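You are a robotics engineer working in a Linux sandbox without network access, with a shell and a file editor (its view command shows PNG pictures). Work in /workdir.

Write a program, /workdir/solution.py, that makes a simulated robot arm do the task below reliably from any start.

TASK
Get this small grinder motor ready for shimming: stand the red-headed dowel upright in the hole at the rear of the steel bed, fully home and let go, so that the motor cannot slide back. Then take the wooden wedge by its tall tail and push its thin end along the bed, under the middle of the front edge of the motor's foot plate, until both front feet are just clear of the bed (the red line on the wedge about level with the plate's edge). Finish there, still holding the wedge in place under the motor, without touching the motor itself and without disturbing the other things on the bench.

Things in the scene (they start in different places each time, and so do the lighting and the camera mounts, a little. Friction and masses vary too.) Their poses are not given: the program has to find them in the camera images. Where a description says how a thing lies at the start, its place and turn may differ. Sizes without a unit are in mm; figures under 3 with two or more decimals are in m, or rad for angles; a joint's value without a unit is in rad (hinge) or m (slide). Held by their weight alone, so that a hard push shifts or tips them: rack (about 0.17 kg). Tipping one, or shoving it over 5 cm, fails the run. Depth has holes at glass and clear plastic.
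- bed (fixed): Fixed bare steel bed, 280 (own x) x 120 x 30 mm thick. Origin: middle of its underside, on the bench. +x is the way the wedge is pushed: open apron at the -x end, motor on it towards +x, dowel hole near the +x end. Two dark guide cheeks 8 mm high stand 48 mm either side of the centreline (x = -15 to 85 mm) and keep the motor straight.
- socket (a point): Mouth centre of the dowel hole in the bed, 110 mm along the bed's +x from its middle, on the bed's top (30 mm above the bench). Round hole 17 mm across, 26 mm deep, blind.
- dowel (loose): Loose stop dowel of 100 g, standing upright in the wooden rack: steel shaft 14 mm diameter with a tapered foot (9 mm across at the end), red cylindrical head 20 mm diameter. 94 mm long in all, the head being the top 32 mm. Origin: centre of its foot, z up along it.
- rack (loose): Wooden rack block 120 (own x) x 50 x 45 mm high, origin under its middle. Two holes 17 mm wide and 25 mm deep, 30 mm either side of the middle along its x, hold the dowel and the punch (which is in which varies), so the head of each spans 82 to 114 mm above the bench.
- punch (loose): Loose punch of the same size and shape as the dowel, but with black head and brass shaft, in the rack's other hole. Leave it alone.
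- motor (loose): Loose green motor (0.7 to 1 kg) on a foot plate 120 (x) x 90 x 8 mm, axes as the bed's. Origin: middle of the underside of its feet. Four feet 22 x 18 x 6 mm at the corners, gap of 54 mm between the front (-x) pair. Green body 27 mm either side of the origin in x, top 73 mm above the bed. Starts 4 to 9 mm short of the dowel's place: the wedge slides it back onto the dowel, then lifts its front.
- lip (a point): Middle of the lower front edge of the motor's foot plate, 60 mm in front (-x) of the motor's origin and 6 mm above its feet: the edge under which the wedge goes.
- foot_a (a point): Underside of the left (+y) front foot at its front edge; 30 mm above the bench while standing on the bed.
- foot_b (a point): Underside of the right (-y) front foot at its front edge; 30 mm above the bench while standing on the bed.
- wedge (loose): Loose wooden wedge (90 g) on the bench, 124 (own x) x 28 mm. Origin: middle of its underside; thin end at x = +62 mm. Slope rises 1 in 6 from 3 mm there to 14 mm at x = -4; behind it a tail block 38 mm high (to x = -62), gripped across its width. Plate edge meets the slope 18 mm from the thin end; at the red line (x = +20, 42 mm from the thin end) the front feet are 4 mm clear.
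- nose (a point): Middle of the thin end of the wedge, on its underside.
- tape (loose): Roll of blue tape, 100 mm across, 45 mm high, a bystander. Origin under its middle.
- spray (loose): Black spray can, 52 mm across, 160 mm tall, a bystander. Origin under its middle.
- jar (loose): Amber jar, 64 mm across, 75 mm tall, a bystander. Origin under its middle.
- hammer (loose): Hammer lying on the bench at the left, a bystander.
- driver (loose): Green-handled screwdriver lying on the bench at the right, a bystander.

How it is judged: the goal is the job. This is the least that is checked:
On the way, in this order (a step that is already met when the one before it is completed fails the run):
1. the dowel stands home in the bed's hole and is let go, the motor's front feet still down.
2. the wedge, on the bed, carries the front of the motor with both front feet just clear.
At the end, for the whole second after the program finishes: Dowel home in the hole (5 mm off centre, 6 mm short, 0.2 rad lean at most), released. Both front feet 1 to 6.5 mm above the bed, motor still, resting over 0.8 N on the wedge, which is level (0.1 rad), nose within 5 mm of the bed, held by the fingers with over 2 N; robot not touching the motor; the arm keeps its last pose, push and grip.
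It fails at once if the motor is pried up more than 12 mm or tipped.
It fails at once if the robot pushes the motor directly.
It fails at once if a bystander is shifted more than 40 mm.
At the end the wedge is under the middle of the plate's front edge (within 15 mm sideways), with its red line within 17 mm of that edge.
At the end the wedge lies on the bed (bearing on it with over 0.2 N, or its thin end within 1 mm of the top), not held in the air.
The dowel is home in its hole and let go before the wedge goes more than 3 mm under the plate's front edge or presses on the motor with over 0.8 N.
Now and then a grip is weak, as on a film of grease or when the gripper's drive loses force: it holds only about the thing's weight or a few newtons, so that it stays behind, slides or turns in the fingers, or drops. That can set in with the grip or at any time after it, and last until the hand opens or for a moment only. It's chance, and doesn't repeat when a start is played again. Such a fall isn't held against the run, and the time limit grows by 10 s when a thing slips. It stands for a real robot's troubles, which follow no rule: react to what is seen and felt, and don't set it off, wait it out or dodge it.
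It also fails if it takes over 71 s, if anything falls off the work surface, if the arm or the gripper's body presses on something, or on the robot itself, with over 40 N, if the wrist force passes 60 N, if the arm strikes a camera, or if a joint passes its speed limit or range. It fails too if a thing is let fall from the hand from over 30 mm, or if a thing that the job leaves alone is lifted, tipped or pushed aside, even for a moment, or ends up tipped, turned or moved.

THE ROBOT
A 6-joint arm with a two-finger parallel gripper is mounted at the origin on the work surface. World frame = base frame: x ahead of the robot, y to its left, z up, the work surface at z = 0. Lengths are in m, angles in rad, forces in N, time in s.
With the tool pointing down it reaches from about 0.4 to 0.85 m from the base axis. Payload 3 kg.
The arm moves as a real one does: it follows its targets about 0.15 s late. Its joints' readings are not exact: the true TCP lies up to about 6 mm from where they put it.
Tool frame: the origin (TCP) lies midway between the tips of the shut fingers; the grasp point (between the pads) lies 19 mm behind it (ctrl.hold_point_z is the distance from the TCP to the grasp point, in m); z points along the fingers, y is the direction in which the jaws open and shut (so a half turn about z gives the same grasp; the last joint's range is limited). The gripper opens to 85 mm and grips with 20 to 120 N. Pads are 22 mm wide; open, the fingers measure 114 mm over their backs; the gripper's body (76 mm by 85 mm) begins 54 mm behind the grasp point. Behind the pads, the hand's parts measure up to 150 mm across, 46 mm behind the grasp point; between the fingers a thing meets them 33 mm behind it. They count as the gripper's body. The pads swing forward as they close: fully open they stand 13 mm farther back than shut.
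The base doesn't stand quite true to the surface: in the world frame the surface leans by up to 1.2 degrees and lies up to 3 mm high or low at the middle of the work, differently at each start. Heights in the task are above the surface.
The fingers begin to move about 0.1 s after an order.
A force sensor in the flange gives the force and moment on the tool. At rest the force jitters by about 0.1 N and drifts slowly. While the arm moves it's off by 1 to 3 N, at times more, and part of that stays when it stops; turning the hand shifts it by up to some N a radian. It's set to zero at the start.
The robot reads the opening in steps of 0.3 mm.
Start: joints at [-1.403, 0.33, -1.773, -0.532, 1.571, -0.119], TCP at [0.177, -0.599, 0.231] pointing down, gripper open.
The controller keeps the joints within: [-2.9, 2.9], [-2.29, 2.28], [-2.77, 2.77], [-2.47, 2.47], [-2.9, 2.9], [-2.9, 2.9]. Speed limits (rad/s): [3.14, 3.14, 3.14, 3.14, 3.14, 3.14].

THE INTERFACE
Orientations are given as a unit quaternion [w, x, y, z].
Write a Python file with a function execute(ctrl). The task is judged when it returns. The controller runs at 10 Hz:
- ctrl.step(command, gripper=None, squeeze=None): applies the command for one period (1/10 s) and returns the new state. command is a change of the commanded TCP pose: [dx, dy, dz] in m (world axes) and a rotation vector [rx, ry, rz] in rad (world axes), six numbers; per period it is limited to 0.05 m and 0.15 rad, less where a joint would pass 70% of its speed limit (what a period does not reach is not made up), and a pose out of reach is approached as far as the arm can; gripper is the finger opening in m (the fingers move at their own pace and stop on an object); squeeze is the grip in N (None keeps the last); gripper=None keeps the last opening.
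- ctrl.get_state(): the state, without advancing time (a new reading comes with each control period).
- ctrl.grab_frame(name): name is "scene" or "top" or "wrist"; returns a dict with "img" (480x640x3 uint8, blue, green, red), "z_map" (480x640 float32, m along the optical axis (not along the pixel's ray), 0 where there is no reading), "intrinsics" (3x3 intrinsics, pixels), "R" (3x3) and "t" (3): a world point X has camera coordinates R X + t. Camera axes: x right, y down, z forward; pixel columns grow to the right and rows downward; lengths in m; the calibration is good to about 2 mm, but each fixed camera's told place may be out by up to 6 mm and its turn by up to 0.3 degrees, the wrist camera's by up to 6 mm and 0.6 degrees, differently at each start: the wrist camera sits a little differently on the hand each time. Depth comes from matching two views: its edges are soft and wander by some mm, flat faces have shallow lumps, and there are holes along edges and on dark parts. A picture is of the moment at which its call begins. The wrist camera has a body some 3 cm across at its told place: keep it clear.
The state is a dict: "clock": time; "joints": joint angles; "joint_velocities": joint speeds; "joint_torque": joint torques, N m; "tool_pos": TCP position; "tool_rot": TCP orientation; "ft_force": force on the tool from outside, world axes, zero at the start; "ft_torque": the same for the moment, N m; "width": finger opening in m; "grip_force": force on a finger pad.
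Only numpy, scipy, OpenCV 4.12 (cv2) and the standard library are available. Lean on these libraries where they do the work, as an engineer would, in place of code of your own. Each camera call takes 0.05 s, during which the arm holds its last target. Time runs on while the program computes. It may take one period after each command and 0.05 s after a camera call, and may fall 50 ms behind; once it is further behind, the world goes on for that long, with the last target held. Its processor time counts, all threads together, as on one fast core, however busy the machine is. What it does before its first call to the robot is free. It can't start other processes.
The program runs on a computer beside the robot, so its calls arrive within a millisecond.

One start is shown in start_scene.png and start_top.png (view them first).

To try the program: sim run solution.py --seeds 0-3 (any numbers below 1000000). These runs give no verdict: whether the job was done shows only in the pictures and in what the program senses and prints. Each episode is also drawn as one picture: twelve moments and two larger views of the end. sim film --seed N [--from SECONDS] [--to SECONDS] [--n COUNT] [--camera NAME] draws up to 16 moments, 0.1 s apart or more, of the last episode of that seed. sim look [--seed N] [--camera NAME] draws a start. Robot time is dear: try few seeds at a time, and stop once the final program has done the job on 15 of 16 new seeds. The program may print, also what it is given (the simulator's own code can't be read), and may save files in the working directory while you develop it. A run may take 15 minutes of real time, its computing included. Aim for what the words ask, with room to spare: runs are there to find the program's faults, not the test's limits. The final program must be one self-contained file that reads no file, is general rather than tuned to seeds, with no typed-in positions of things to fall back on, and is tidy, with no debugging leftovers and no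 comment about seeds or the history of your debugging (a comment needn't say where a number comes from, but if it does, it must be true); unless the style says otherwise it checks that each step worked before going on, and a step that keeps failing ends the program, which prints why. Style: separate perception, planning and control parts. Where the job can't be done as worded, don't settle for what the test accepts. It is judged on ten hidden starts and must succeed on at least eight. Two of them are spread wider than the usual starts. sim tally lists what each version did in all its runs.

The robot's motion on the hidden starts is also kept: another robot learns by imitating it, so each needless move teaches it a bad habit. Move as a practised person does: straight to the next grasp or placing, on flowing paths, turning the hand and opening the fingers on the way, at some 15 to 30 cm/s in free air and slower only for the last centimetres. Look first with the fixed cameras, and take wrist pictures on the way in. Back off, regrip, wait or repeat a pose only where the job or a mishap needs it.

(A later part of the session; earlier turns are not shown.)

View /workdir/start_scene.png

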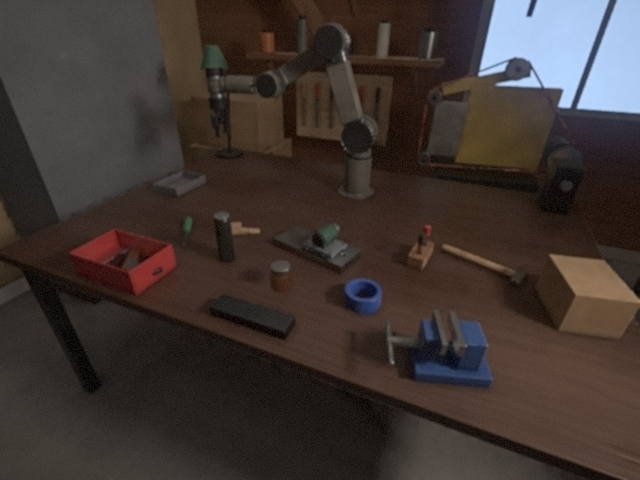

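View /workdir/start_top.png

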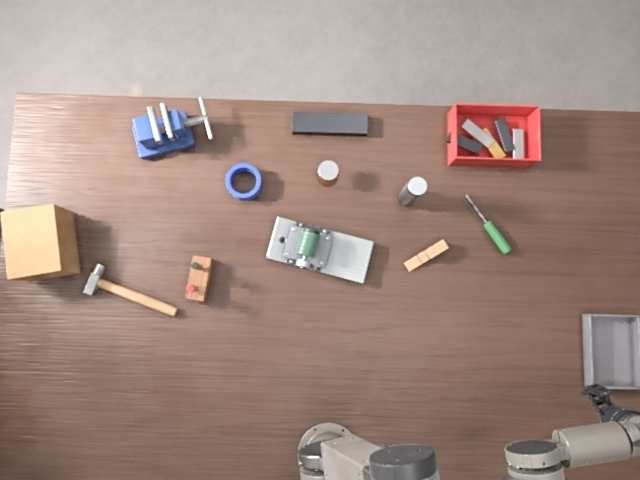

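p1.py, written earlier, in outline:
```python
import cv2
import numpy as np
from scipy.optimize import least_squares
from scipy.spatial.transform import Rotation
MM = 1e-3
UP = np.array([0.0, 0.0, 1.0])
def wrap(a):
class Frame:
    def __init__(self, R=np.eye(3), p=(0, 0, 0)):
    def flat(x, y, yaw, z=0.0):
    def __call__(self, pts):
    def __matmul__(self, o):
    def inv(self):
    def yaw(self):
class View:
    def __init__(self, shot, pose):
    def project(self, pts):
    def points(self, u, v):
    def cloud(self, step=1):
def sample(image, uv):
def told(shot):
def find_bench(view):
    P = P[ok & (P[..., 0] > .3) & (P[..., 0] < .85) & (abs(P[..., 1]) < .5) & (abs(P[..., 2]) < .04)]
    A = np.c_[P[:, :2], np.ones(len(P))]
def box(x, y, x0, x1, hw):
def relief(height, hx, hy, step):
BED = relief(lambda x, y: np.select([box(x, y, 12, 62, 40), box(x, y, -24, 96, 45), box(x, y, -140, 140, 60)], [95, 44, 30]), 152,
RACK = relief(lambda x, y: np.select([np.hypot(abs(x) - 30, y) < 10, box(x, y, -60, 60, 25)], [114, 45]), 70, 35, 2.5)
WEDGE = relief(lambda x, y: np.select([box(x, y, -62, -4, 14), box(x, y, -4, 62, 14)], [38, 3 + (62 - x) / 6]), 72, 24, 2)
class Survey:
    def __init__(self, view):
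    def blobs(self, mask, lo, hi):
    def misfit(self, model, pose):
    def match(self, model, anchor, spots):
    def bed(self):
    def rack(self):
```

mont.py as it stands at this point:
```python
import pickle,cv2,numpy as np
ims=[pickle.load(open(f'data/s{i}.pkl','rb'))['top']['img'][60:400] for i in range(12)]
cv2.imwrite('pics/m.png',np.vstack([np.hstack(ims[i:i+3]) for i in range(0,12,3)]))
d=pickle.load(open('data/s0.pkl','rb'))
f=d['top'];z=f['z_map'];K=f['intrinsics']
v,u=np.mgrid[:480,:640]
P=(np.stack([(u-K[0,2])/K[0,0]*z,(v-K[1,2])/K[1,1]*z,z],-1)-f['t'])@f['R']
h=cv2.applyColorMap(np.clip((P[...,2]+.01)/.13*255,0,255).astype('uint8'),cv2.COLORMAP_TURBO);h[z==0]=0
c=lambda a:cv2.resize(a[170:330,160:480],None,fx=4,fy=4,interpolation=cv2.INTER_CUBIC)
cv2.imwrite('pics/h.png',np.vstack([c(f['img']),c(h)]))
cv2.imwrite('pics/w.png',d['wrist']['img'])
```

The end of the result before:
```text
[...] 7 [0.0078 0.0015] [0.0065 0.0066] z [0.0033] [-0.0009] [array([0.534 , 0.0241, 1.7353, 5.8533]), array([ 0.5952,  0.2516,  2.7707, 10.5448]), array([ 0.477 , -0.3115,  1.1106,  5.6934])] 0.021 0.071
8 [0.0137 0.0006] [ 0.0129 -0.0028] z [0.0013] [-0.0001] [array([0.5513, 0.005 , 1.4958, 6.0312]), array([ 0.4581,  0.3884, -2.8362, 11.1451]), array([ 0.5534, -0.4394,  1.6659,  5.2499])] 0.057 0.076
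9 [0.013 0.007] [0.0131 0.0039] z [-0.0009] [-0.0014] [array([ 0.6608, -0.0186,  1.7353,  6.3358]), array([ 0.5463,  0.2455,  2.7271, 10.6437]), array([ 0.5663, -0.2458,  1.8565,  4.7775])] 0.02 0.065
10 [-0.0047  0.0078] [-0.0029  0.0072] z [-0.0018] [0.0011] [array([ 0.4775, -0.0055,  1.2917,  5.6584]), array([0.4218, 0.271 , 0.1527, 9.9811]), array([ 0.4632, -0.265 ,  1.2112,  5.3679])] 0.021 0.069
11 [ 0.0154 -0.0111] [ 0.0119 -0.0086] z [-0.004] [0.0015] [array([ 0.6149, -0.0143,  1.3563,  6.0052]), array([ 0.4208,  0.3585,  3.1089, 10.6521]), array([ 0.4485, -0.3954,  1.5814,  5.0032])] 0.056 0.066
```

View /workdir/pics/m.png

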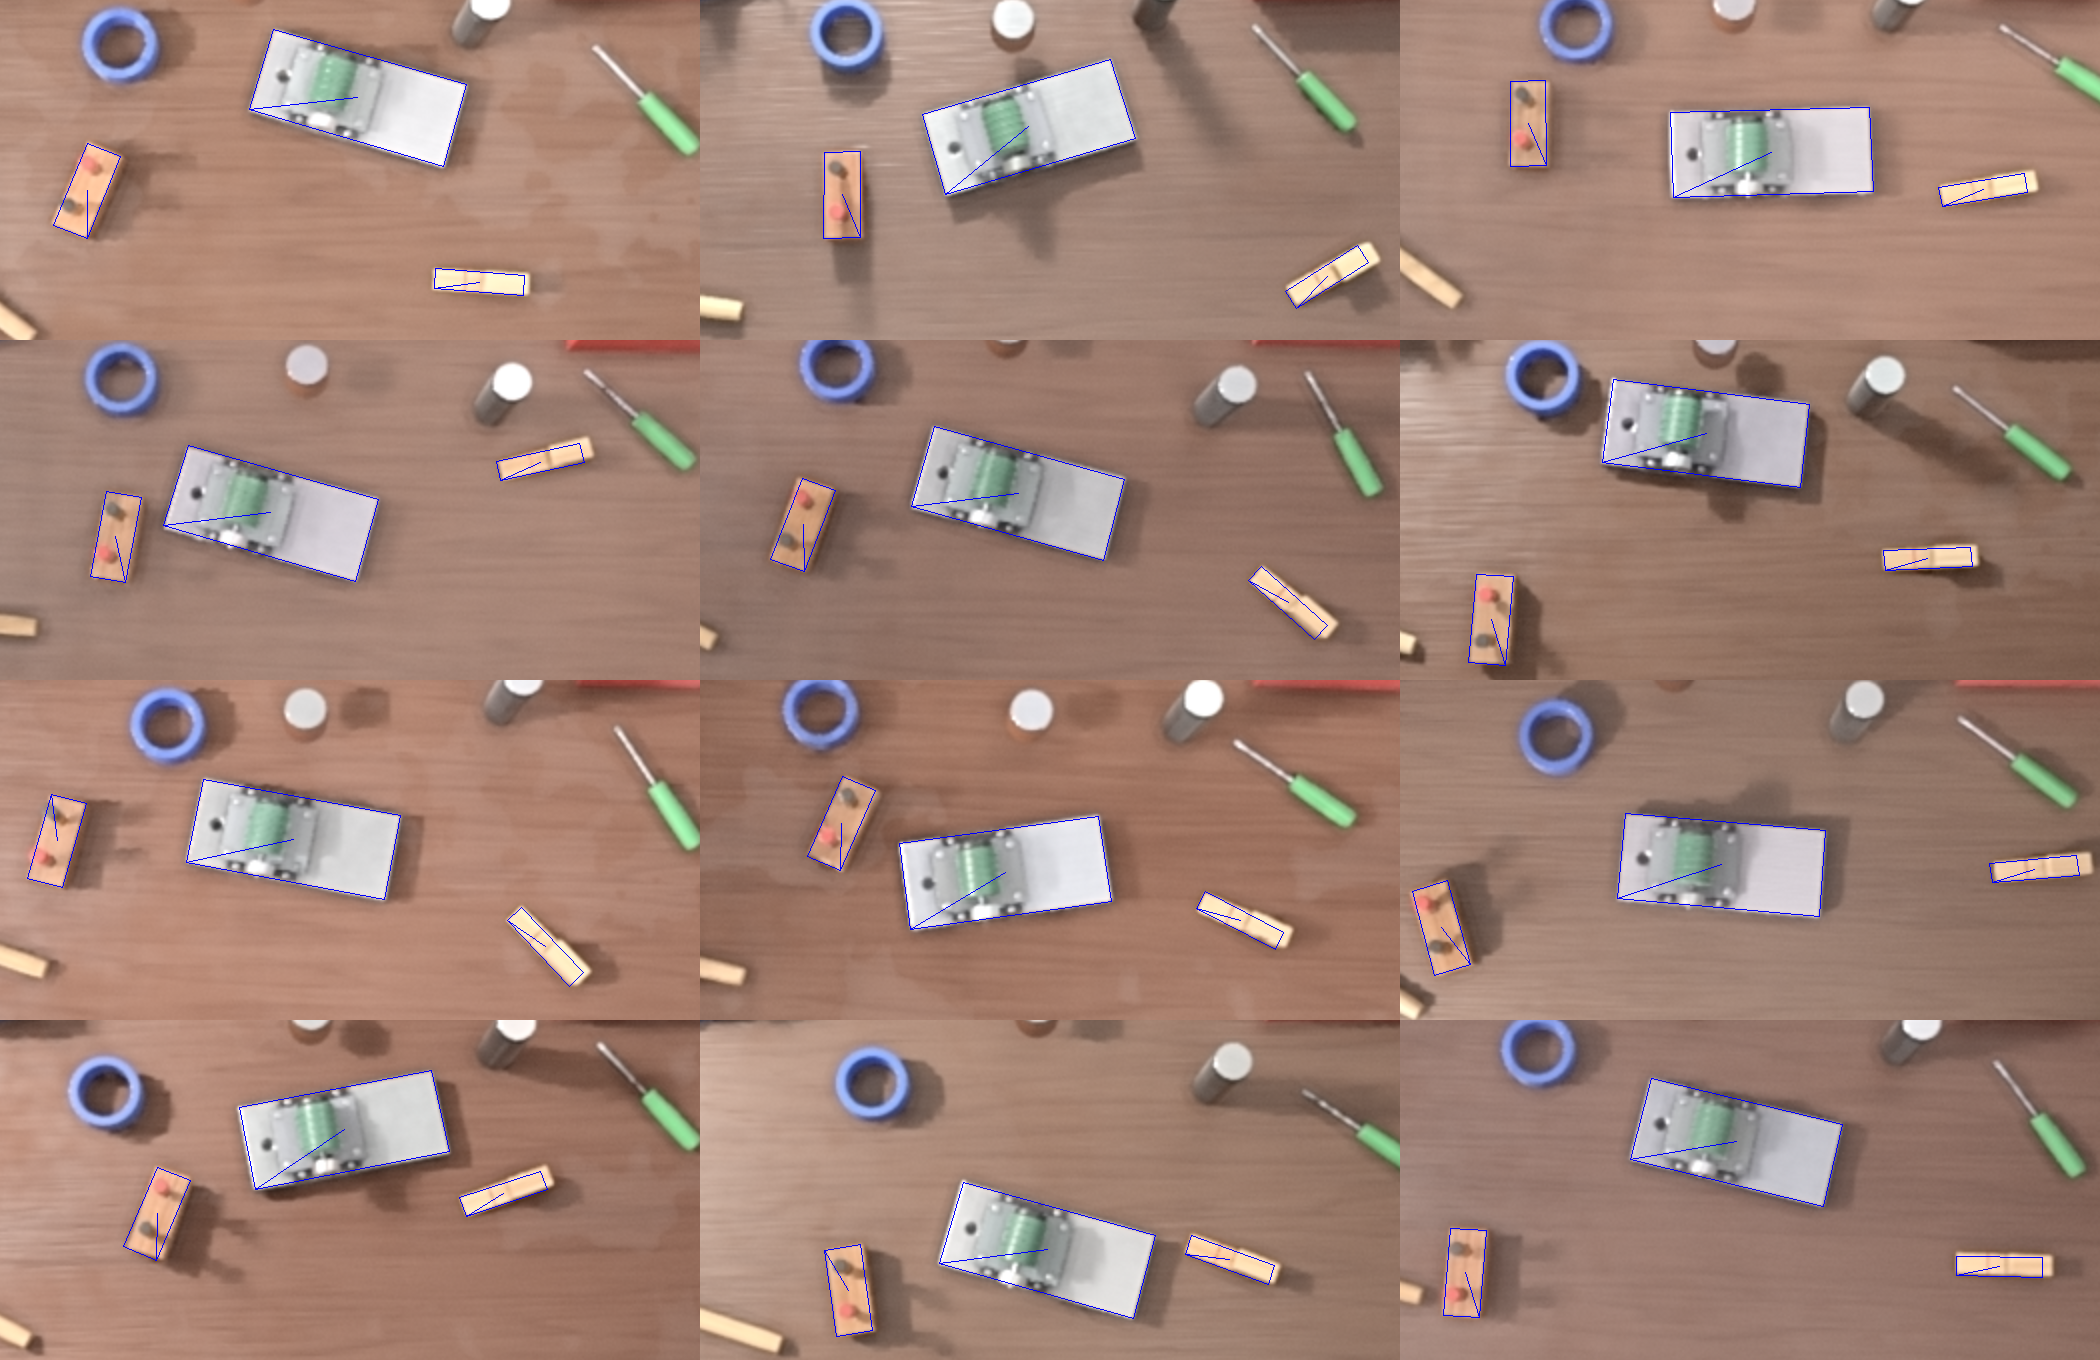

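```bash
cd /workdir; cat > p2.py <<'E'
DT=0.1
def tool_frame(q):
    return Frame(Rotation.from_euler("ZY", q[3:5]).as_matrix() @ np.diag([1.0, -1, -1]), q[:3])
def ease(s):
    s=np.clip(s,0,1); return s*s*s*(10-15*s+6*s*s)
def execute(ctrl):
    import pickle,os
    log=[];shots=[]
    w=ctrl.grab_frame('wrist');f=ctrl.grab_frame('top')
    B=find_bench(View(f,told(f)));v=View(f,B.inv@told(f));S=Survey(v)
    bed,rack,wedge=S.bed()[0],S.rack()[0],S.wedge()[0]
    s=ctrl.get_state()
    shots.append(('start',w,s))
    cmd=Frame(Rotation.from_quat(np.roll(s['tool_rot'],-1)).as_matrix(),s['tool_pos'])
    q=np.r_[(B.inv@cmd).p,(B.inv@cmd).yaw,0]
    def go(g,T,name,grip=None,mid=0):
        nonlocal q,cmd
        n=int(T*10);g=np.array(g)
        for i in range(1,n+4):
            F=B@tool_frame(q+(g-q)*ease(i/n))
            s=ctrl.step(np.r_[F.p-cmd.p,Rotation.from_matrix(F.R@cmd.R.T).as_rotvec()],gripper=grip);cmd=F
            log.append((F.p,s))
            if mid and i in (n-8,n-5,n-2): shots.append((name+str(i),ctrl.grab_frame('wrist'),s))
        shots.append((name,ctrl.grab_frame('wrist'),s));q=g
    heads=rack([[.03,0,.114],[-.03,0,.114]]);c=sample(v.img,v.project(heads)).astype(float)
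    h=heads[np.argmax(c[:,2]-c[:,1])]
    ry=wrap(2*rack.yaw)/2
    go([*h[:2],.2,ry,0],5,'rack',.05,1)
    go([*h[:2],.13,ry,0],1,'rack2')
    so=bed([.11,0,.03])
    go([*so[:2],.16,bed.yaw,0],2,'hole',.02,1)
    go([*so[:2],.125,bed.yaw,0],1,'hole2',.05)
    g=bed([-.09,0,0])
    go([*so[:2],.17,bed.yaw,0],.8,'hole3')
    go([*g[:2],.15,bed.yaw,0],1.5,'lip',.028)
    go([*g[:2],.055,bed.yaw,0],1,'lip2')
    go([*g[:2],.15,bed.yaw,0],1,'lip3')
    g=wedge([-.033,0,0])
    go([*g[:2],.13,wedge.yaw,0],2,'wedge',.06,1)
    go([*g[:2],.06,wedge.yaw,0],1,'wedge2')
    n=len([f for f in os.listdir('data') if f.startswith('h')])
    pickle.dump((log,shots,[(F.R,F.p) for F in (B,bed,rack,wedge)]),open('data/h%d.pkl'%n,'wb'))
E
cat p1.py p2.py > hover.py; time sim run hover.py --seeds 0; cat > t2.py <<'E'
from p1 import *
import pickle
np.set_printoptions(precision=4,suppress=True,linewidth=150)
log,shots,_=pickle.load(open('data/h0.pkl','rb'))
for p,s in log[::2][:60]: print(round(s['clock'],2),p,(s['tool_pos']-p)*1e3,s['ft_force'].round(1),round(s['width'],4),s['joints'][5].round(2))
ims=[]
for n,f,s in shots:
    T=Frame(Rotation.from_quat(np.roll(s['tool_rot'],-1)).as_matrix(),s['tool_pos'])
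    print(n,(T.inv@told(f)).p)
    im=f['img'].copy();cv2.putText(im,n,(5,20),0,.7,(255,255,255));ims.append(im)
ims=[ims[i] for i in (2,4,5,7,9,10,12,13,14,16,18,19)]
cv2.imwrite('pics/m.png',np.vstack([np.hstack(ims[i:i+3]) for i in range(0,12,3)]))
E
python3 t2.py
```

View /workdir/pics/m.png

```text
seed 0: ran (21.81 s, 0.16 s of it while the program computed)
  peaks (forces smoothed over 0.04 s; joint_speed as a share of its limit): {'wrist_N': 1.18, 'joint_speed': 0.59}
seed 0 drawn, picture: /workdir/pics/film_13_0.png
1 run
0.28 [ 0.1768 -0.5992  0.2307] [-0.0424 -0.068  -0.0038] [ 0.1 -0.3  0.1] 0.0853 -0.12
0.48 [ 0.1776 -0.5974  0.2307] [-0.9119 -1.0778  0.09  ] [-0.1 -0.6 -0.6] 0.0589 -0.12
0.68 [ 0.1801 -0.5914  0.2305] [-3.5152 -6.8816  1.3449] [-1.3  0.3 -0.5] 0.05 -0.12
0.88 [ 0.1854 -0.5791  0.2302] [-5.176  -9.3713  0.3756] [-1.2 -0.4 -0.8] 0.05 -0.12
1.08 [ 0.1939 -0.5593  0.2297] [ -6.6109 -14.599    0.8042] [-0.8  0.4  0.1] 0.05 -0.12
1.28 [ 0.2059 -0.5313  0.229 ] [ -8.8425 -20.5087   1.0714] [-1.7 -0.2  0.2] 0.05 -0.12
1.48 [ 0.2214 -0.4948  0.2281] [-11.4308 -26.7274   1.2976] [-0.7  0.   0.3] 0.05 -0.12
1.68 [ 0.2405 -0.4503  0.2269] [-13.9426 -32.7796   1.5854] [-1.6 -0.2 -0.3] 0.05 -0.11
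1.88 [ 0.2626 -0.3985  0.2256] [-16.2121 -38.3238   1.8392] [-0.6 -0.5 -0.6] 0.05 -0.08
2.08 [ 0.2875 -0.3404  0.2241] [-17.9115 -43.0936   2.0794] [-1.8 -0.2 -0.2] 0.05 -0.05
2.28 [ 0.3144 -0.2773  0.2225] [-18.3211 -48.209    3.8037] [-0.5  1.7  0.3] 0.05 0.01
2.48 [ 0.3429 -0.2108  0.2208] [-18.6662 -51.2282   4.3407] [-2.8 -0.7 -0.9] 0.05 0.09
2.68 [ 0.372  -0.1426  0.219 ] [-18.8616 -52.5947   4.2714] [-2.9 -0.4 -1.4] 0.05 0.19
2.88 [ 0.4012 -0.0744  0.2173] [-20.6498 -51.5909   3.7848] [-2.6 -1.6  0.5] 0.05 0.31
3.08 [ 0.4296 -0.008   0.2156] [-23.4048 -49.6183   0.8811] [-2.2  1.5  0.8] 0.05 0.42
3.28 [0.4565 0.0551 0.214 ] [-22.6485 -47.8803   1.347 ] [-2.8 -0.9 -0.6] 0.05 0.53
3.48 [0.4814 0.1132 0.2125] [-21.2953 -44.7366   1.749 ] [-3.8  0.9 -0.7] 0.05 0.61
3.68 [0.5036 0.165  0.2111] [-19.4364 -40.377    2.012 ] [-3.8 -0.8  0.1] 0.05 0.67
3.88 [0.5226 0.2095 0.21  ] [-15.8179 -34.7776   3.5998] [-3.  -1.1 -0.5] 0.05 0.71
4.08 [0.5382 0.246  0.2091] [-12.6652 -28.5513   4.3977] [-3.9 -2.1 -0.1] 0.05 0.74
4.28 [0.5502 0.274  0.2083] [-10.0984 -22.2065   4.3677] [-4.6 -0.9 -0.5] 0.05 0.76
4.53 [0.5586 0.2938 0.2078] [ -6.1719 -12.6071   3.6514] [-4.5 -0.4 -0.8] 0.05 0.77
4.73 [0.5639 0.3061 0.2075] [-4.1658 -9.3031  1.8809] [-4.4 -1.6  0.1] 0.05 0.77
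4.98 [0.5665 0.3121 0.2074] [-1.796  -4.4018  0.87  ] [-4.5 -1.4 -0.2] 0.05 0.78
5.23 [0.5672 0.3139 0.2073] [-0.3935 -1.2648  0.6026] [-5.  -1.7  0.3] 0.05 0.78
5.43 [0.5672 0.3139 0.2073] [-0.1179 -0.2351  0.5736] [-4.9 -1.1 -0.5] 0.05 0.78
5.63 [0.5672 0.3139 0.2073] [-0.0695 -0.1239  0.5817] [-5.  -1.4 -0.1] 0.05 0.78
5.88 [0.5672 0.314  0.2033] [-0.1325 -0.1963  3.898 ] [-4.6 -1.6  0.4] 0.05 0.78
6.08 [0.5672 0.3142 0.1851] [ 1.713   0.4615 16.1229] [-4.7 -0.1 -0. ] 0.05 0.78
6.28 [0.5671 0.3145 0.1595] [ 0.8798  0.0468 19.5818] [-6.2 -1.2  0.1] 0.05 0.78
6.48 [0.5671 0.3147 0.1414] [ 0.7798  0.0428 14.2243] [-5.5 -1.5 -0.1] 0.05 0.78
6.68 [0.5671 0.3148 0.1373] [ 0.2394 -0.0292  4.0258] [-4.  -0.9 -0.3] 0.05 0.78
6.88 [0.5671 0.3148 0.1373] [ 0.0716 -0.0452  0.9908] [-5.2 -0.6 -0.2] 0.05 0.78
7.13 [0.5673 0.3145 0.1374] [-0.1544  0.2149  0.6416] [-5.5 -0.8 -0.2] 0.05 0.78
7.33 [0.5707 0.308  0.138 ] [-3.6372  6.6657 -0.0867] [-5.1 -1.3 -0.5] 0.0217 0.77
7.53 [0.5811 0.2885 0.1401] [-9.831  18.5058 -2.1132] [-5.1 -0.1 -0.4] 0.02 0.68
7.73 [0.5989 0.255  0.1436] [-16.3646  28.3905  -6.3461] [-6.5 -0.   0.4] 0.02 0.49
7.93 [0.6222 0.2115 0.1482] [-21.4766  35.7128  -9.2075] [-6.8  0.1  1. ] 0.02 0.19
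8.13 [0.6474 0.1642 0.1532] [-21.5905  39.0693  -5.6787] [-7.5 -5.3 -0.2] 0.02 -0.17
8.38 [0.6706 0.1206 0.1578] [-16.6097  30.31    -4.3888] [-7.7 -6.5  0.9] 0.02 -0.59
8.58 [0.6884 0.0871 0.1613] [-15.3629  28.9256  -4.2364] [-6.  -7.6 -1.7] 0.02 -0.88
8.83 [0.6988 0.0676 0.1634] [-9.4109 17.6805 -3.1682] [-6.  -8.6 -1. ] 0.02 -1.13
9.08 [0.7023 0.0612 0.1641] [-4.1106  7.7587 -2.1481] [-6.4 -9.4  0.2] 0.02 -1.26
9.28 [0.7024 0.0609 0.1641] [-1.2003  2.1948 -0.4367] [-5.  -9.2  0.2] 0.02 -1.28
9.48 [0.7024 0.0609 0.1641] [-0.3343  0.1045  0.2331] [-4.9 -9.3 -0.6] 0.02 -1.29
9.73 [0.7024 0.0609 0.1621] [-0.1331 -0.2173  2.1024] [-5.1 -9.4 -0.5] 0.0334 -1.29
9.93 [0.7024 0.061  0.153 ] [ 0.0038 -0.3776  7.3343] [-6.1 -9.1 -0.2] 0.05 -1.29
10.13 [0.7024 0.0611 0.1402] [ 1.3269 -0.5445 11.1526] [-4.1 -8.9 -1.1] 0.05 -1.29
10.33 [0.7024 0.0612 0.1311] [ 0.4499 -0.6206  7.3745] [-4.7 -9.2 -0.6] 0.05 -1.29
10.53 [0.7024 0.0613 0.1291] [ 0.1413 -0.6668  2.2436] [-5.1 -9.3 -0.2] 0.05 -1.29
10.73 [0.7024 0.0613 0.1291] [ 0.1059 -0.6344  0.7981] [-5.  -9.4 -0.1] 0.05 -1.29
10.98 [0.7024 0.0613 0.1298] [ 0.0701 -0.6302 -0.0742] [-4.8 -9.1  0.3] 0.05 -1.29
11.18 [0.7024 0.0611 0.1415] [ -0.2707  -0.4917 -11.8841] [-5.2 -9.1 -1.1] 0.05 -1.29
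11.38 [0.7024 0.0609 0.1617] [ -2.0989   0.0309 -18.6536] [-5.5 -9.4 -0.5] 0.05 -1.29
11.58 [0.7024 0.0607 0.1734] [-0.475   0.1289 -8.8961] [-5.2 -9.  -0.4] 0.05 -1.29
11.78 [0.7024 0.0607 0.1741] [-0.1831  0.1412 -0.8977] [-4.3 -9.6 -0.3] 0.05 -1.29
11.98 [0.7024 0.0607 0.1741] [-0.1418  0.1424  0.2269] [-4.3 -9.2 -0.6] 0.05 -1.29
12.23 [0.7013 0.0571 0.1737] [1.0567 3.797  1.1441] [-4.8 -8.9 -0.8] 0.0367 -1.29
12.43 [0.6954 0.0374 0.1714] [ 5.2871 15.081   3.9134] [-5.1 -7.9 -0.3] 0.0281 -1.3
12.63 [0.684  0.0001 0.1671] [ 8.6313 26.8788  4.2129] [-5.9 -8.   0.9] 0.0281 -1.34
start [ 0.0755 -0.0159 -0.1415]
rack42 [ 0.0755 -0.0159 -0.1415]
rack45 [ 0.0755 -0.0159 -0.1416]
rack48 [ 0.0755 -0.0159 -0.1415]
rack [ 0.0755 -0.0159 -0.1415]
rack2 [ 0.0755 -0.0159 -0.1415]
hole12 [ 0.0755 -0.0159 -0.1415]
hole15 [ 0.0755 -0.0159 -0.1416]
hole18 [ 0.0755 -0.0159 -0.1416]
hole [ 0.0755 -0.0159 -0.1416]
hole2 [ 0.0755 -0.0159 -0.1416]
hole3 [ 0.0755 -0.0159 -0.1415]
lip [ 0.0755 -0.0159 -0.1415]
lip2 [ 0.0755 -0.0159 -0.1416]
lip3 [ 0.0755 -0.0159 -0.1416]
wedge12 [ 0.0755 -0.0159 -0.1415]
wedge15 [ 0.0755 -0.0159 -0.1416]
wedge18 [ 0.0755 -0.0159 -0.1416]
wedge [ 0.0755 -0.0159 -0.1415]
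wedge2 [ 0.0755 -0.0159 -0.1416]

real	0m38.319s
user	0m0.019s
sys	0m0.015s
```

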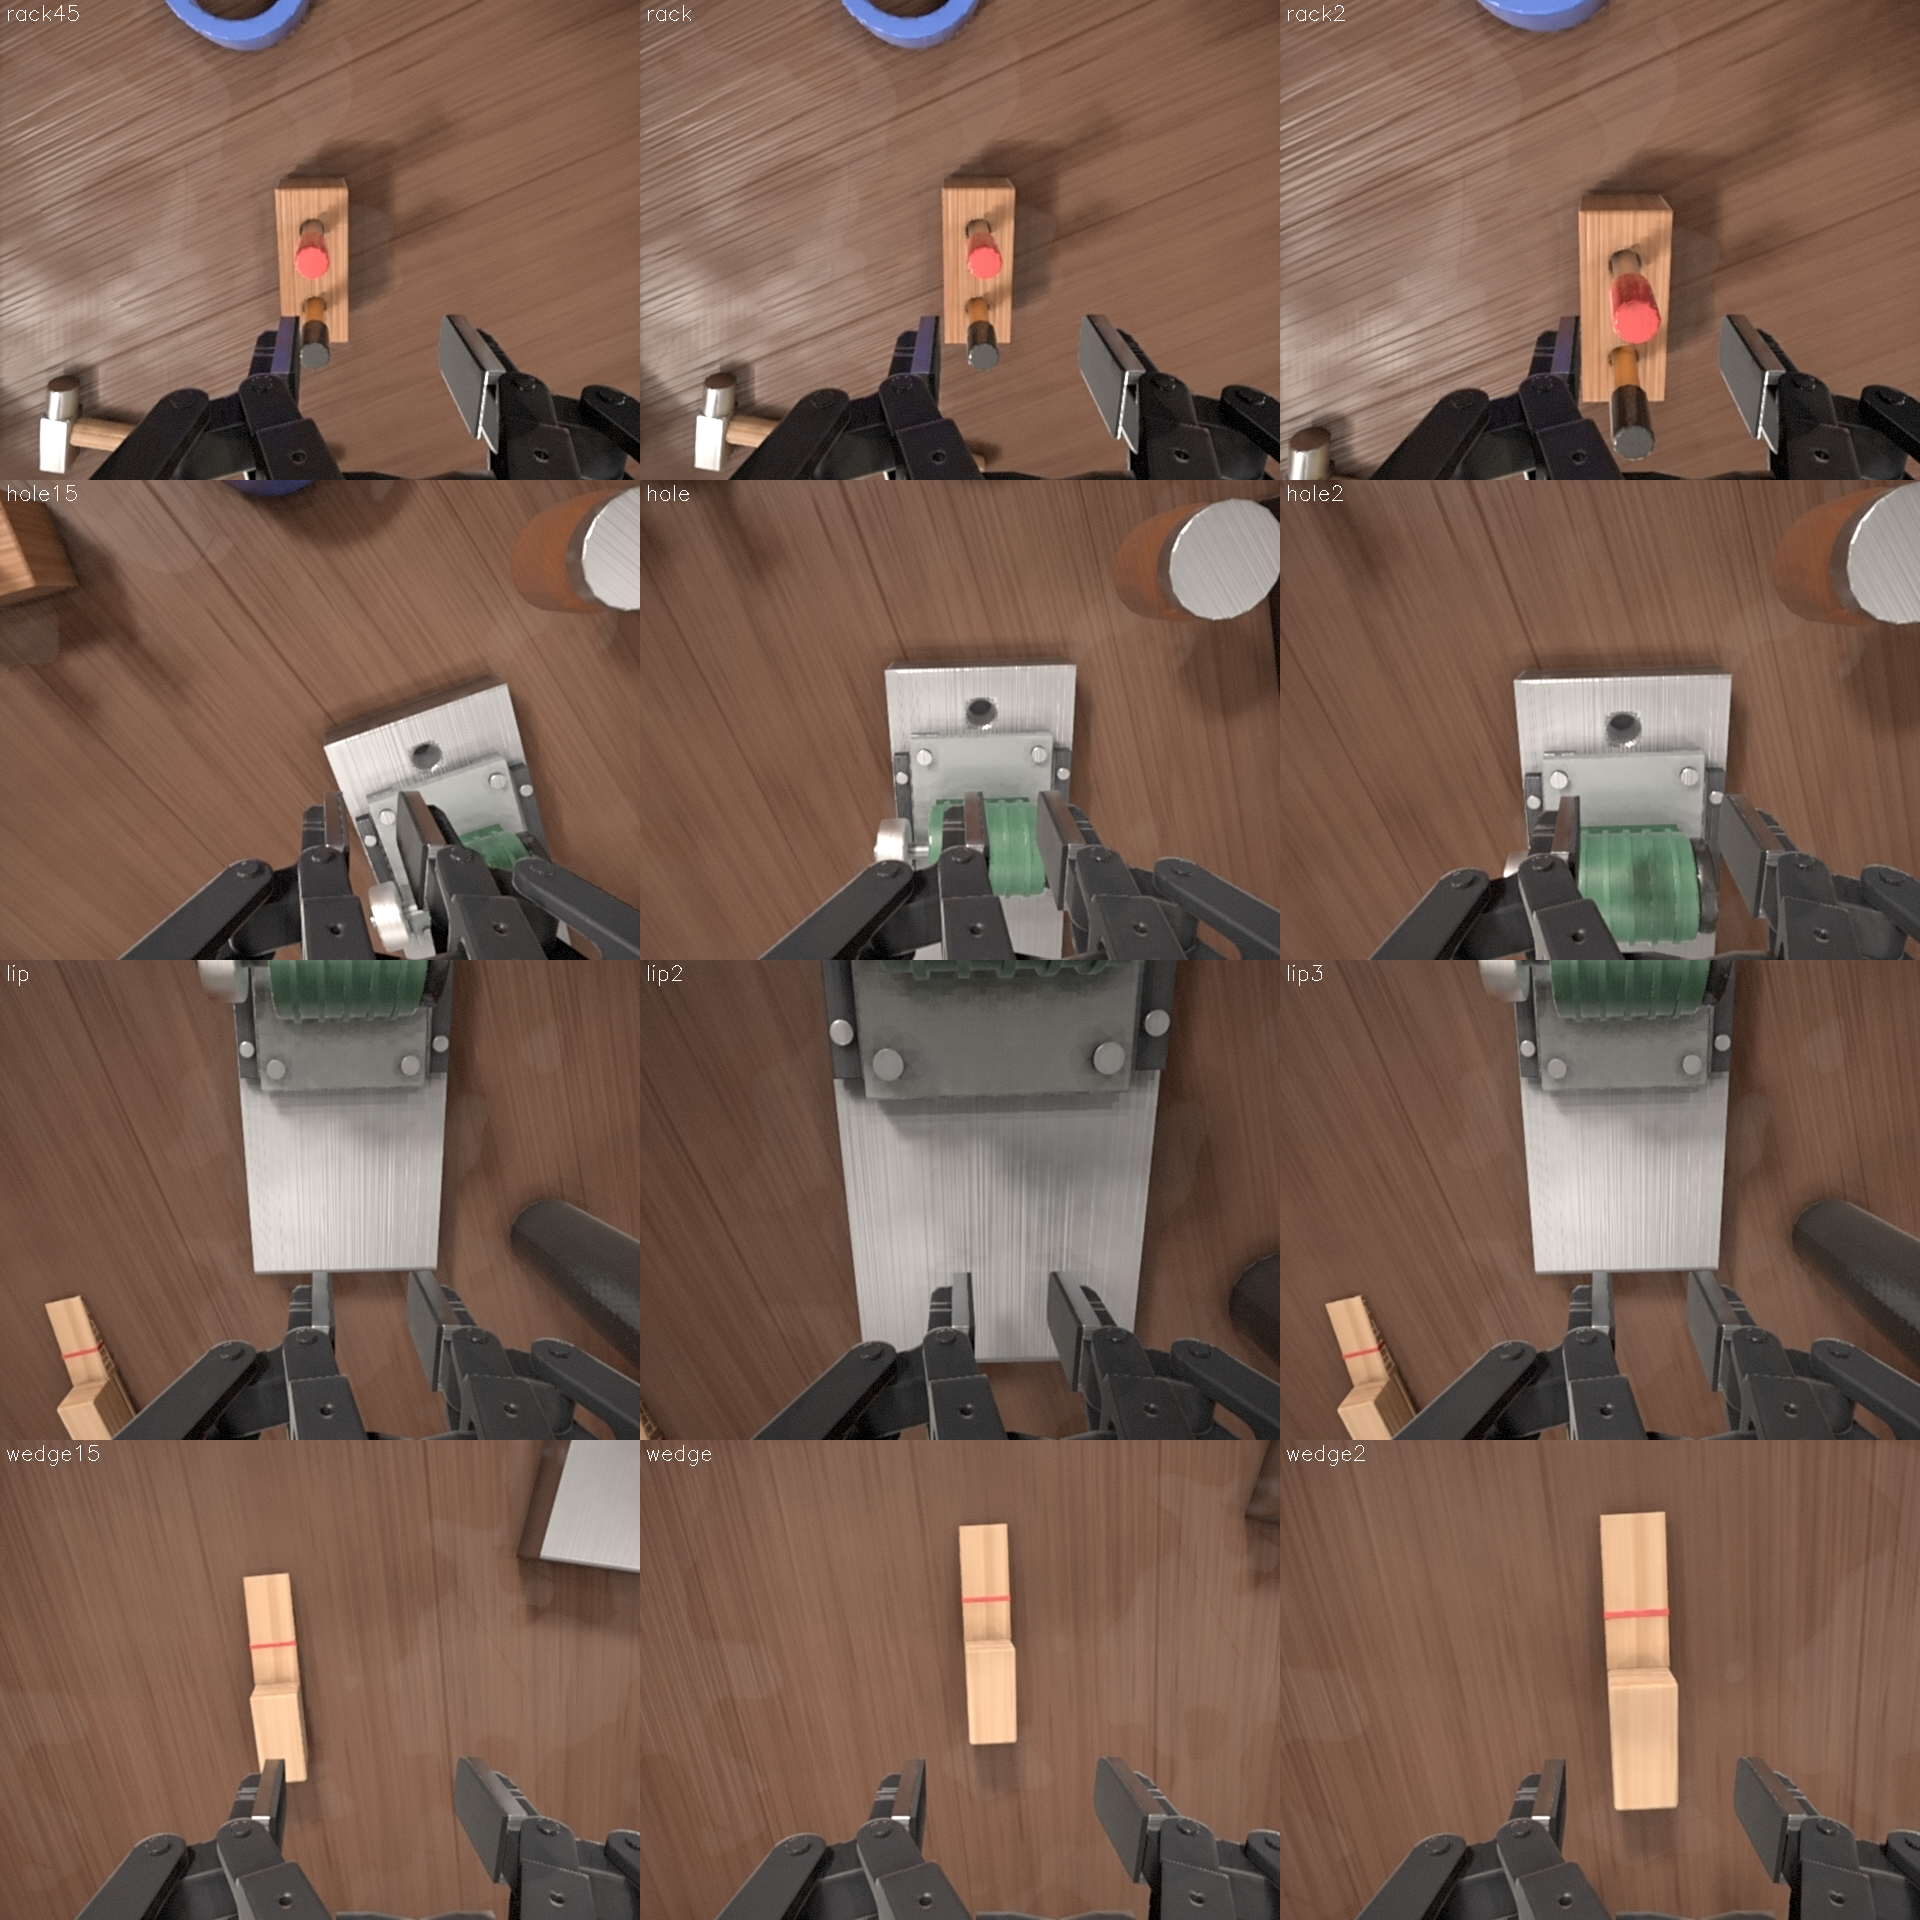

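```bash
cd /workdir; cat > t3.py <<'E'
from p1 import *
import pickle
np.set_printoptions(precision=4,suppress=True,linewidth=150)
log,shots,fr=pickle.load(open('data/h0.pkl','rb'));B=Frame(*fr[0])
rows=[]
for i,lo,hi,(r,c) in ((5,.03,.125,(180,240)),(9,-.01,.05,(160,230)),(13,.02,.05,(20,220)),(19,-.01,.045,(60,240))):
    n,f,s=shots[i];v=View(f,B.inv@told(f));P,ok=v.cloud()
    h=cv2.applyColorMap(np.clip((P[...,2]-lo)/(hi-lo)*255,0,255).astype('uint8'),cv2.COLORMAP_TURBO);h[~ok]=0
    e=cv2.Canny(cv2.resize(f['img'][r:r+200,c:c+240],None,fx=2.5,fy=2.5,interpolation=cv2.INTER_CUBIC),40,90)
    a,b=[cv2.resize(x[r:r+200,c:c+240],None,fx=2.5,fy=2.5,interpolation=cv2.INTER_CUBIC) for x in (f['img'],h)]
    b2=b.copy();b2[e>0]=255
    rows.append(np.hstack([a,b,b2]))
    m=ok&(abs(P[...,2])<.012);A=np.c_[P[m][:,:2]-P[m][:,:2].mean(0),np.ones(m.sum())];cc=np.linalg.lstsq(A,P[m][:,2],rcond=None)[0];print(n,cc,(A@cc-P[m][:,2]).std())
cv2.imwrite('pics/m.png',np.vstack(rows))
for i in range(12):
    d=pickle.load(open(f'data/s{i}.pkl','rb'));s=d['state'];f=d['wrist']
    T=Frame(Rotation.from_quat(np.roll(s['tool_rot'],-1)).as_matrix(),s['tool_pos'])
    v=View(f,T.inv@told(f));P,ok=v.cloud();P=P[ok&(v.depth<.2)]*1e3
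    out=[]
    for sg in (1,-1):
        Q=P[(P[:,1]*sg>30)&(P[:,2]>-40)&(P[:,2]<0)]
        x=np.percentile(Q[:,0],85);y=np.percentile(Q[:,1]*sg,15);
        face=Q[(Q[:,0]<x-3)&(Q[:,0]>x-16)&(Q[:,1]*sg<y+3)];fr_=Q[(Q[:,0]>x-2)&(Q[:,1]*sg>y+1.5)&(Q[:,1]*sg<y+5)]
        out+=[np.median(fr_[:,0]),np.median(face[:,1]),np.percentile(Q[:,2],99)]
    print(i,np.round(out,1),round(out[1]-out[4],1))
E
python3 t3.py
```

View /workdir/pics/m.png

```text
rack2 [0.0077 0.0136 0.0026] 0.0008522848370374262
hole [-0.0011  0.0009  0.0029] 0.0008888772859831546
lip2 [-0.0009 -0.0027  0.0025] 0.0010109349559337196
wedge2 [-0.0012 -0.0048  0.0017] 0.0013657819678197594
0 [  8.4  45.   -7.4   7.9 -40.6  -7. ] 85.6
1 [  9.2  38.9  -6.4   8.8 -46.4  -5.6] 85.3
2 [ 11.8  43.   -7.8  11.7 -42.3  -6.5] 85.3
3 [ 12.8  42.9  -5.6  12.  -42.4  -5.3] 85.4
4 [  6.6  43.9  -6.3   6.6 -41.8  -5.1] 85.6
5 [ 15.1  44.4  -5.5  15.3 -41.1  -5.3] 85.5
6 [ 11.3  41.4  -7.2  10.7 -44.5  -5. ] 85.8
7 [  9.9  40.6  -6.3  10.1 -44.6  -5.7] 85.2
8 [ 11.4  44.8  -7.6  11.2 -40.7  -6.5] 85.5
9 [ 11.4  45.3  -7.4  11.  -40.   -5.6] 85.3
10 [  6.7  44.4  -8.6   6.4 -41.   -3.3] 85.5
11 [  8.   39.3  -5.1   7.6 -46.3  -7.8] 85.5
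```

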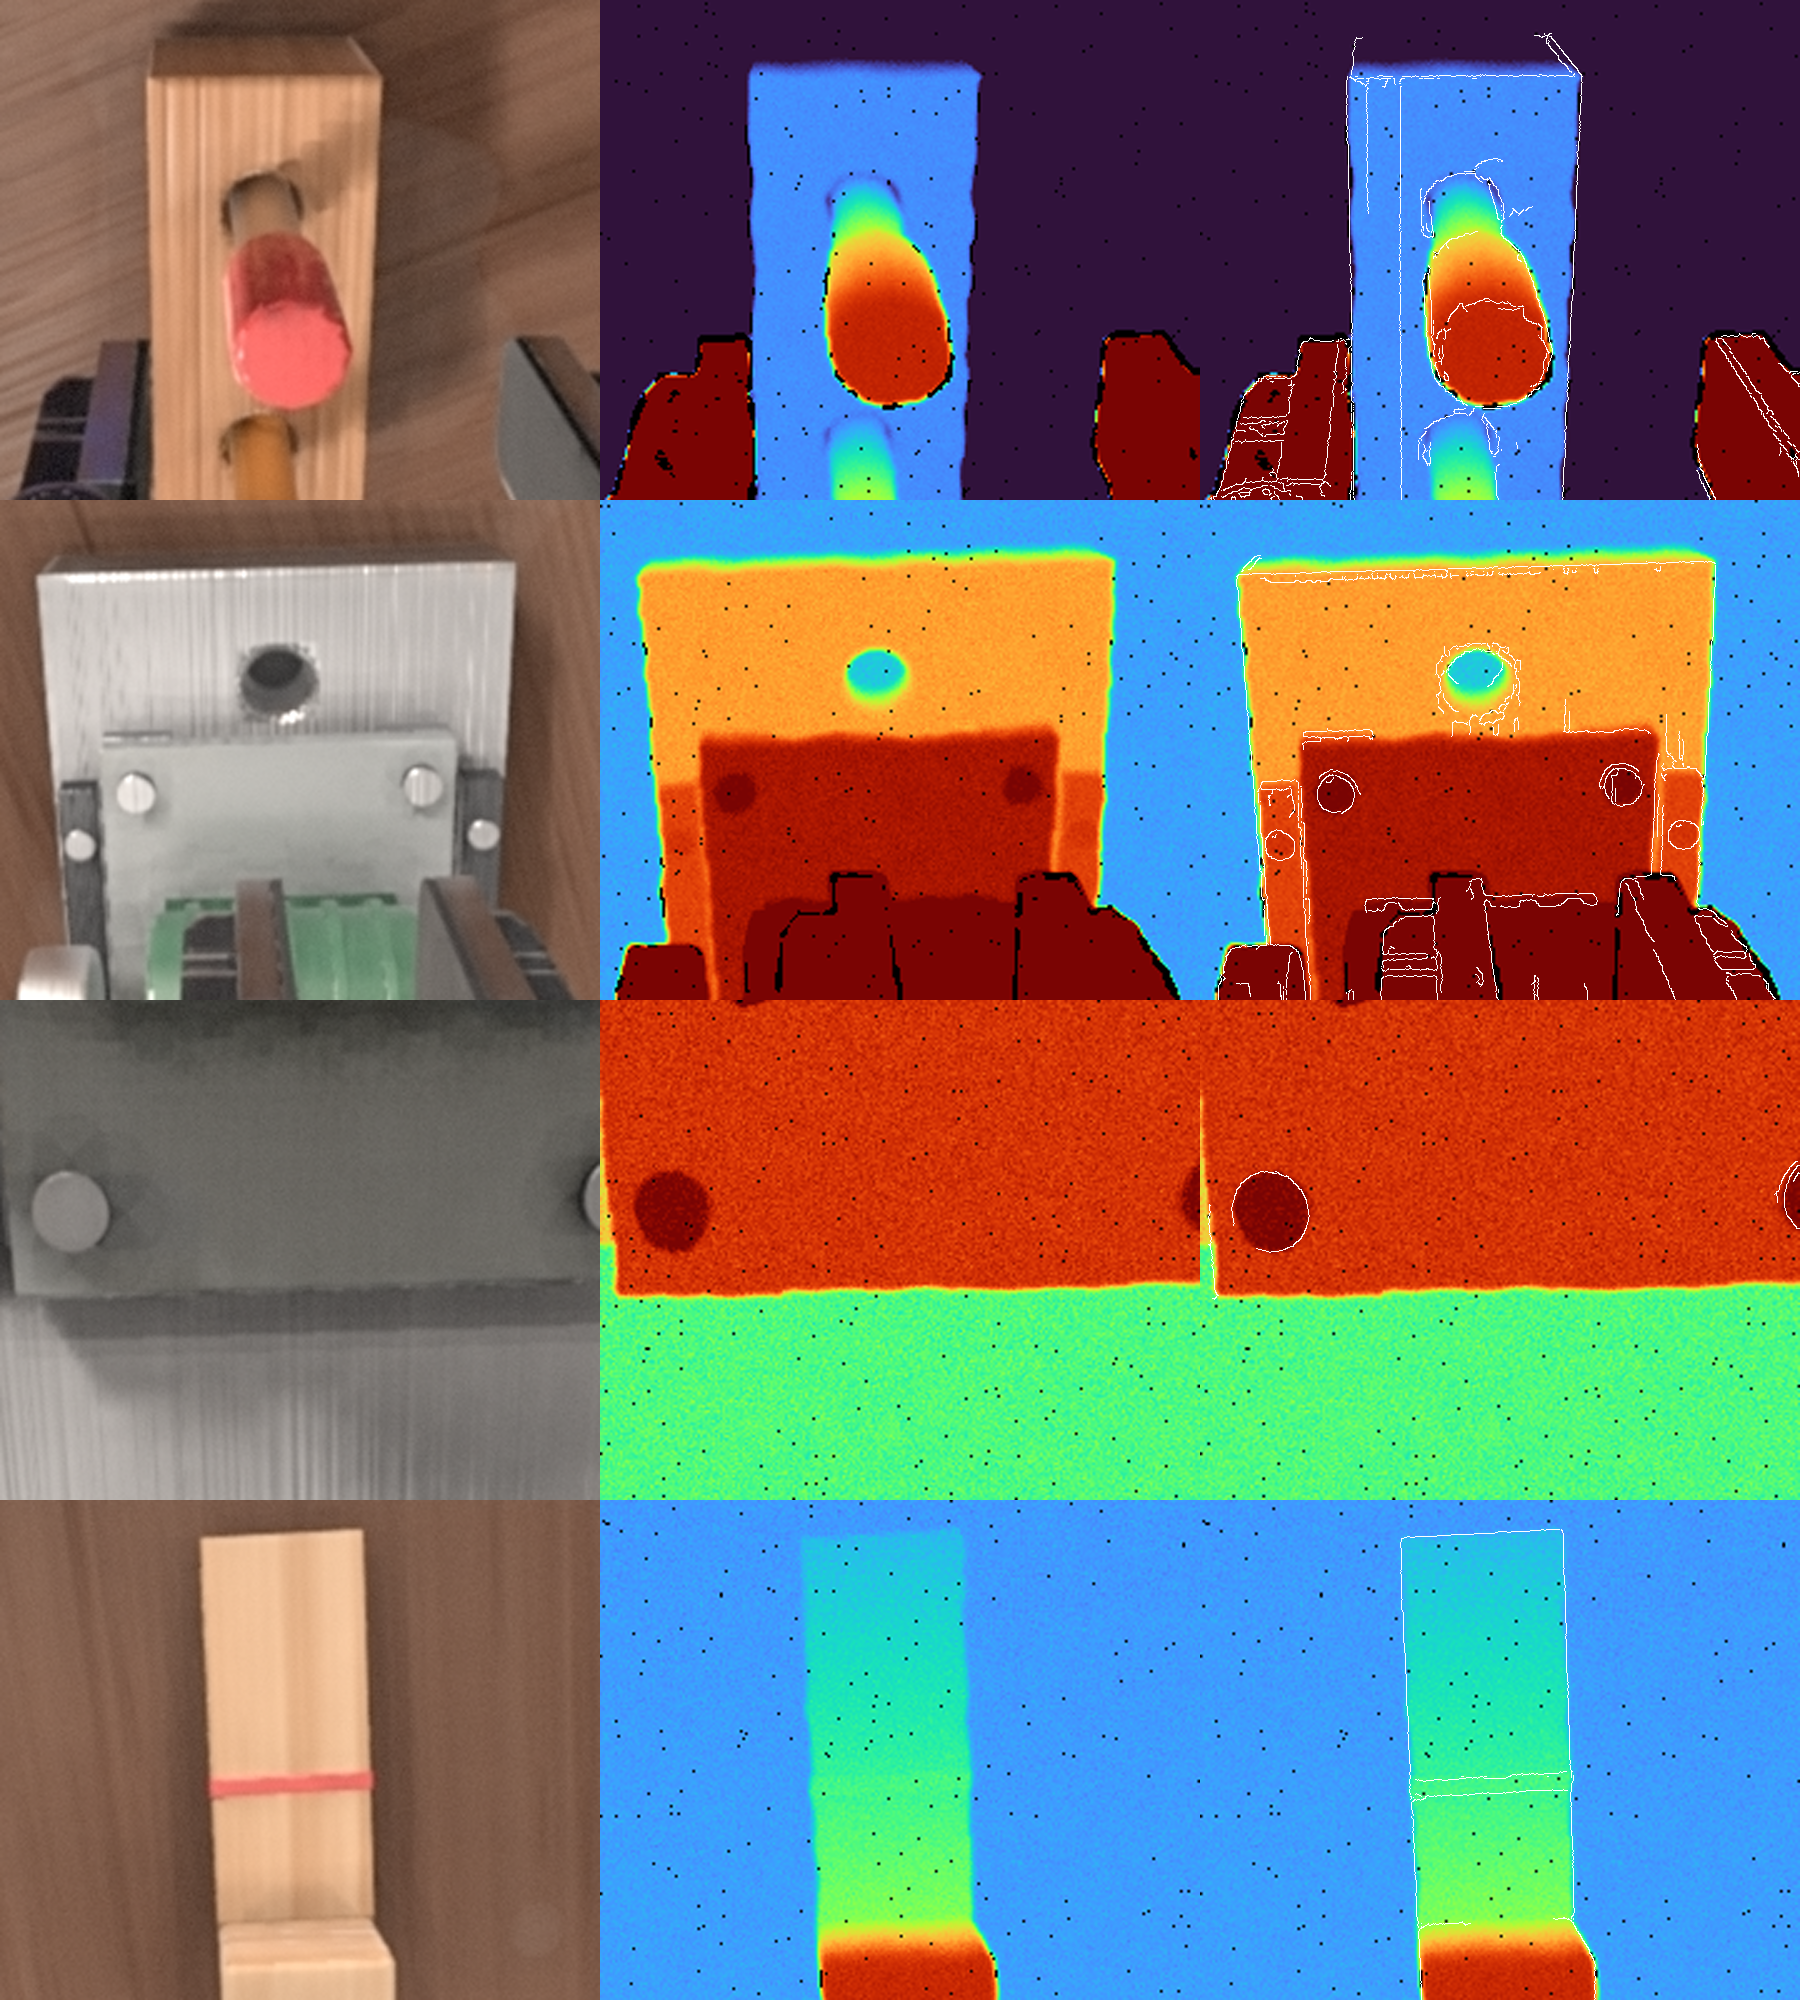

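```bash
cd /workdir; cat > t4.py <<'E'
from p1 import *
import pickle
for i in range(12):
    d=pickle.load(open(f'data/s{i}.pkl','rb'));s=d['state'];f=d['wrist']
    T=Frame(Rotation.from_quat(np.roll(s['tool_rot'],-1)).as_matrix(),s['tool_pos'])
    v=View(f,T.inv@told(f));P,ok=v.cloud()
    near=(ok&(v.depth<.2)).astype('uint8')
    rough=cv2.morphologyEx(np.where(ok,v.depth,0).astype('float32'),cv2.MORPH_GRADIENT,np.ones((3,3)))
    P=P[(near>0)&(rough<.005)]*1e3
    out=[]
    for sg in (1,-1):
        Q=P[(P[:,1]*sg>30)&(P[:,2]>-36)&(P[:,2]<5)]
        x=np.percentile(Q[:,0],85);y=np.percentile(Q[:,1]*sg,15);
        face=Q[(Q[:,0]<x-3)&(Q[:,0]>x-16)&(Q[:,1]*sg<y+3)];fr_=Q[(Q[:,0]>x-1.5)&(Q[:,1]*sg>y+1.5)&(Q[:,1]*sg<y+5)]
        out+=[np.median(fr_[:,0]),np.median(face[:,1]),np.percentile(fr_[:,2],97),np.percentile(face[:,2],97)]
    print(i,np.round(out,1),round(out[1]-out[5],1))
E
python3 t4.py
```

```text
0 [  8.4  44.9 -19.8 -16.5   7.9 -40.6 -20.  -20.8] 85.5
1 [  9.2  38.9 -19.4 -16.3   8.8 -46.4 -19.8 -18.8] 85.3
2 [ 11.9  43.  -21.2 -17.7  11.7 -42.3 -21.6 -21.2] 85.2
3 [ 12.8  42.9 -14.  -10.9  12.  -42.4 -14.7 -14.3] 85.3
4 [  6.6  43.8 -17.6 -14.7   6.7 -41.8 -17.5 -17.8] 85.6
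5 [ 15.1  44.4 -15.8 -12.7  15.3 -41.1 -16.6 -16.8] 85.5
6 [ 11.3  41.4 -19.4 -16.4  10.7 -44.4 -19.4 -18.1] 85.8
7 [  9.9  40.6 -20.3 -17.1  10.1 -44.6 -20.2 -19.1] 85.1
8 [ 11.4  44.8 -21.8 -19.4  11.3 -40.7 -22.9 -22.3] 85.5
9 [ 11.5  45.3 -20.2 -16.6  11.  -40.  -19.9 -20.4] 85.2
10 [  6.7  44.4 -17.  -14.4   6.4 -41.  -16.  -16.7] 85.4
11 [  8.   39.2 -15.6 -12.8   7.6 -46.2 -15.9 -15. ] 85.5
```

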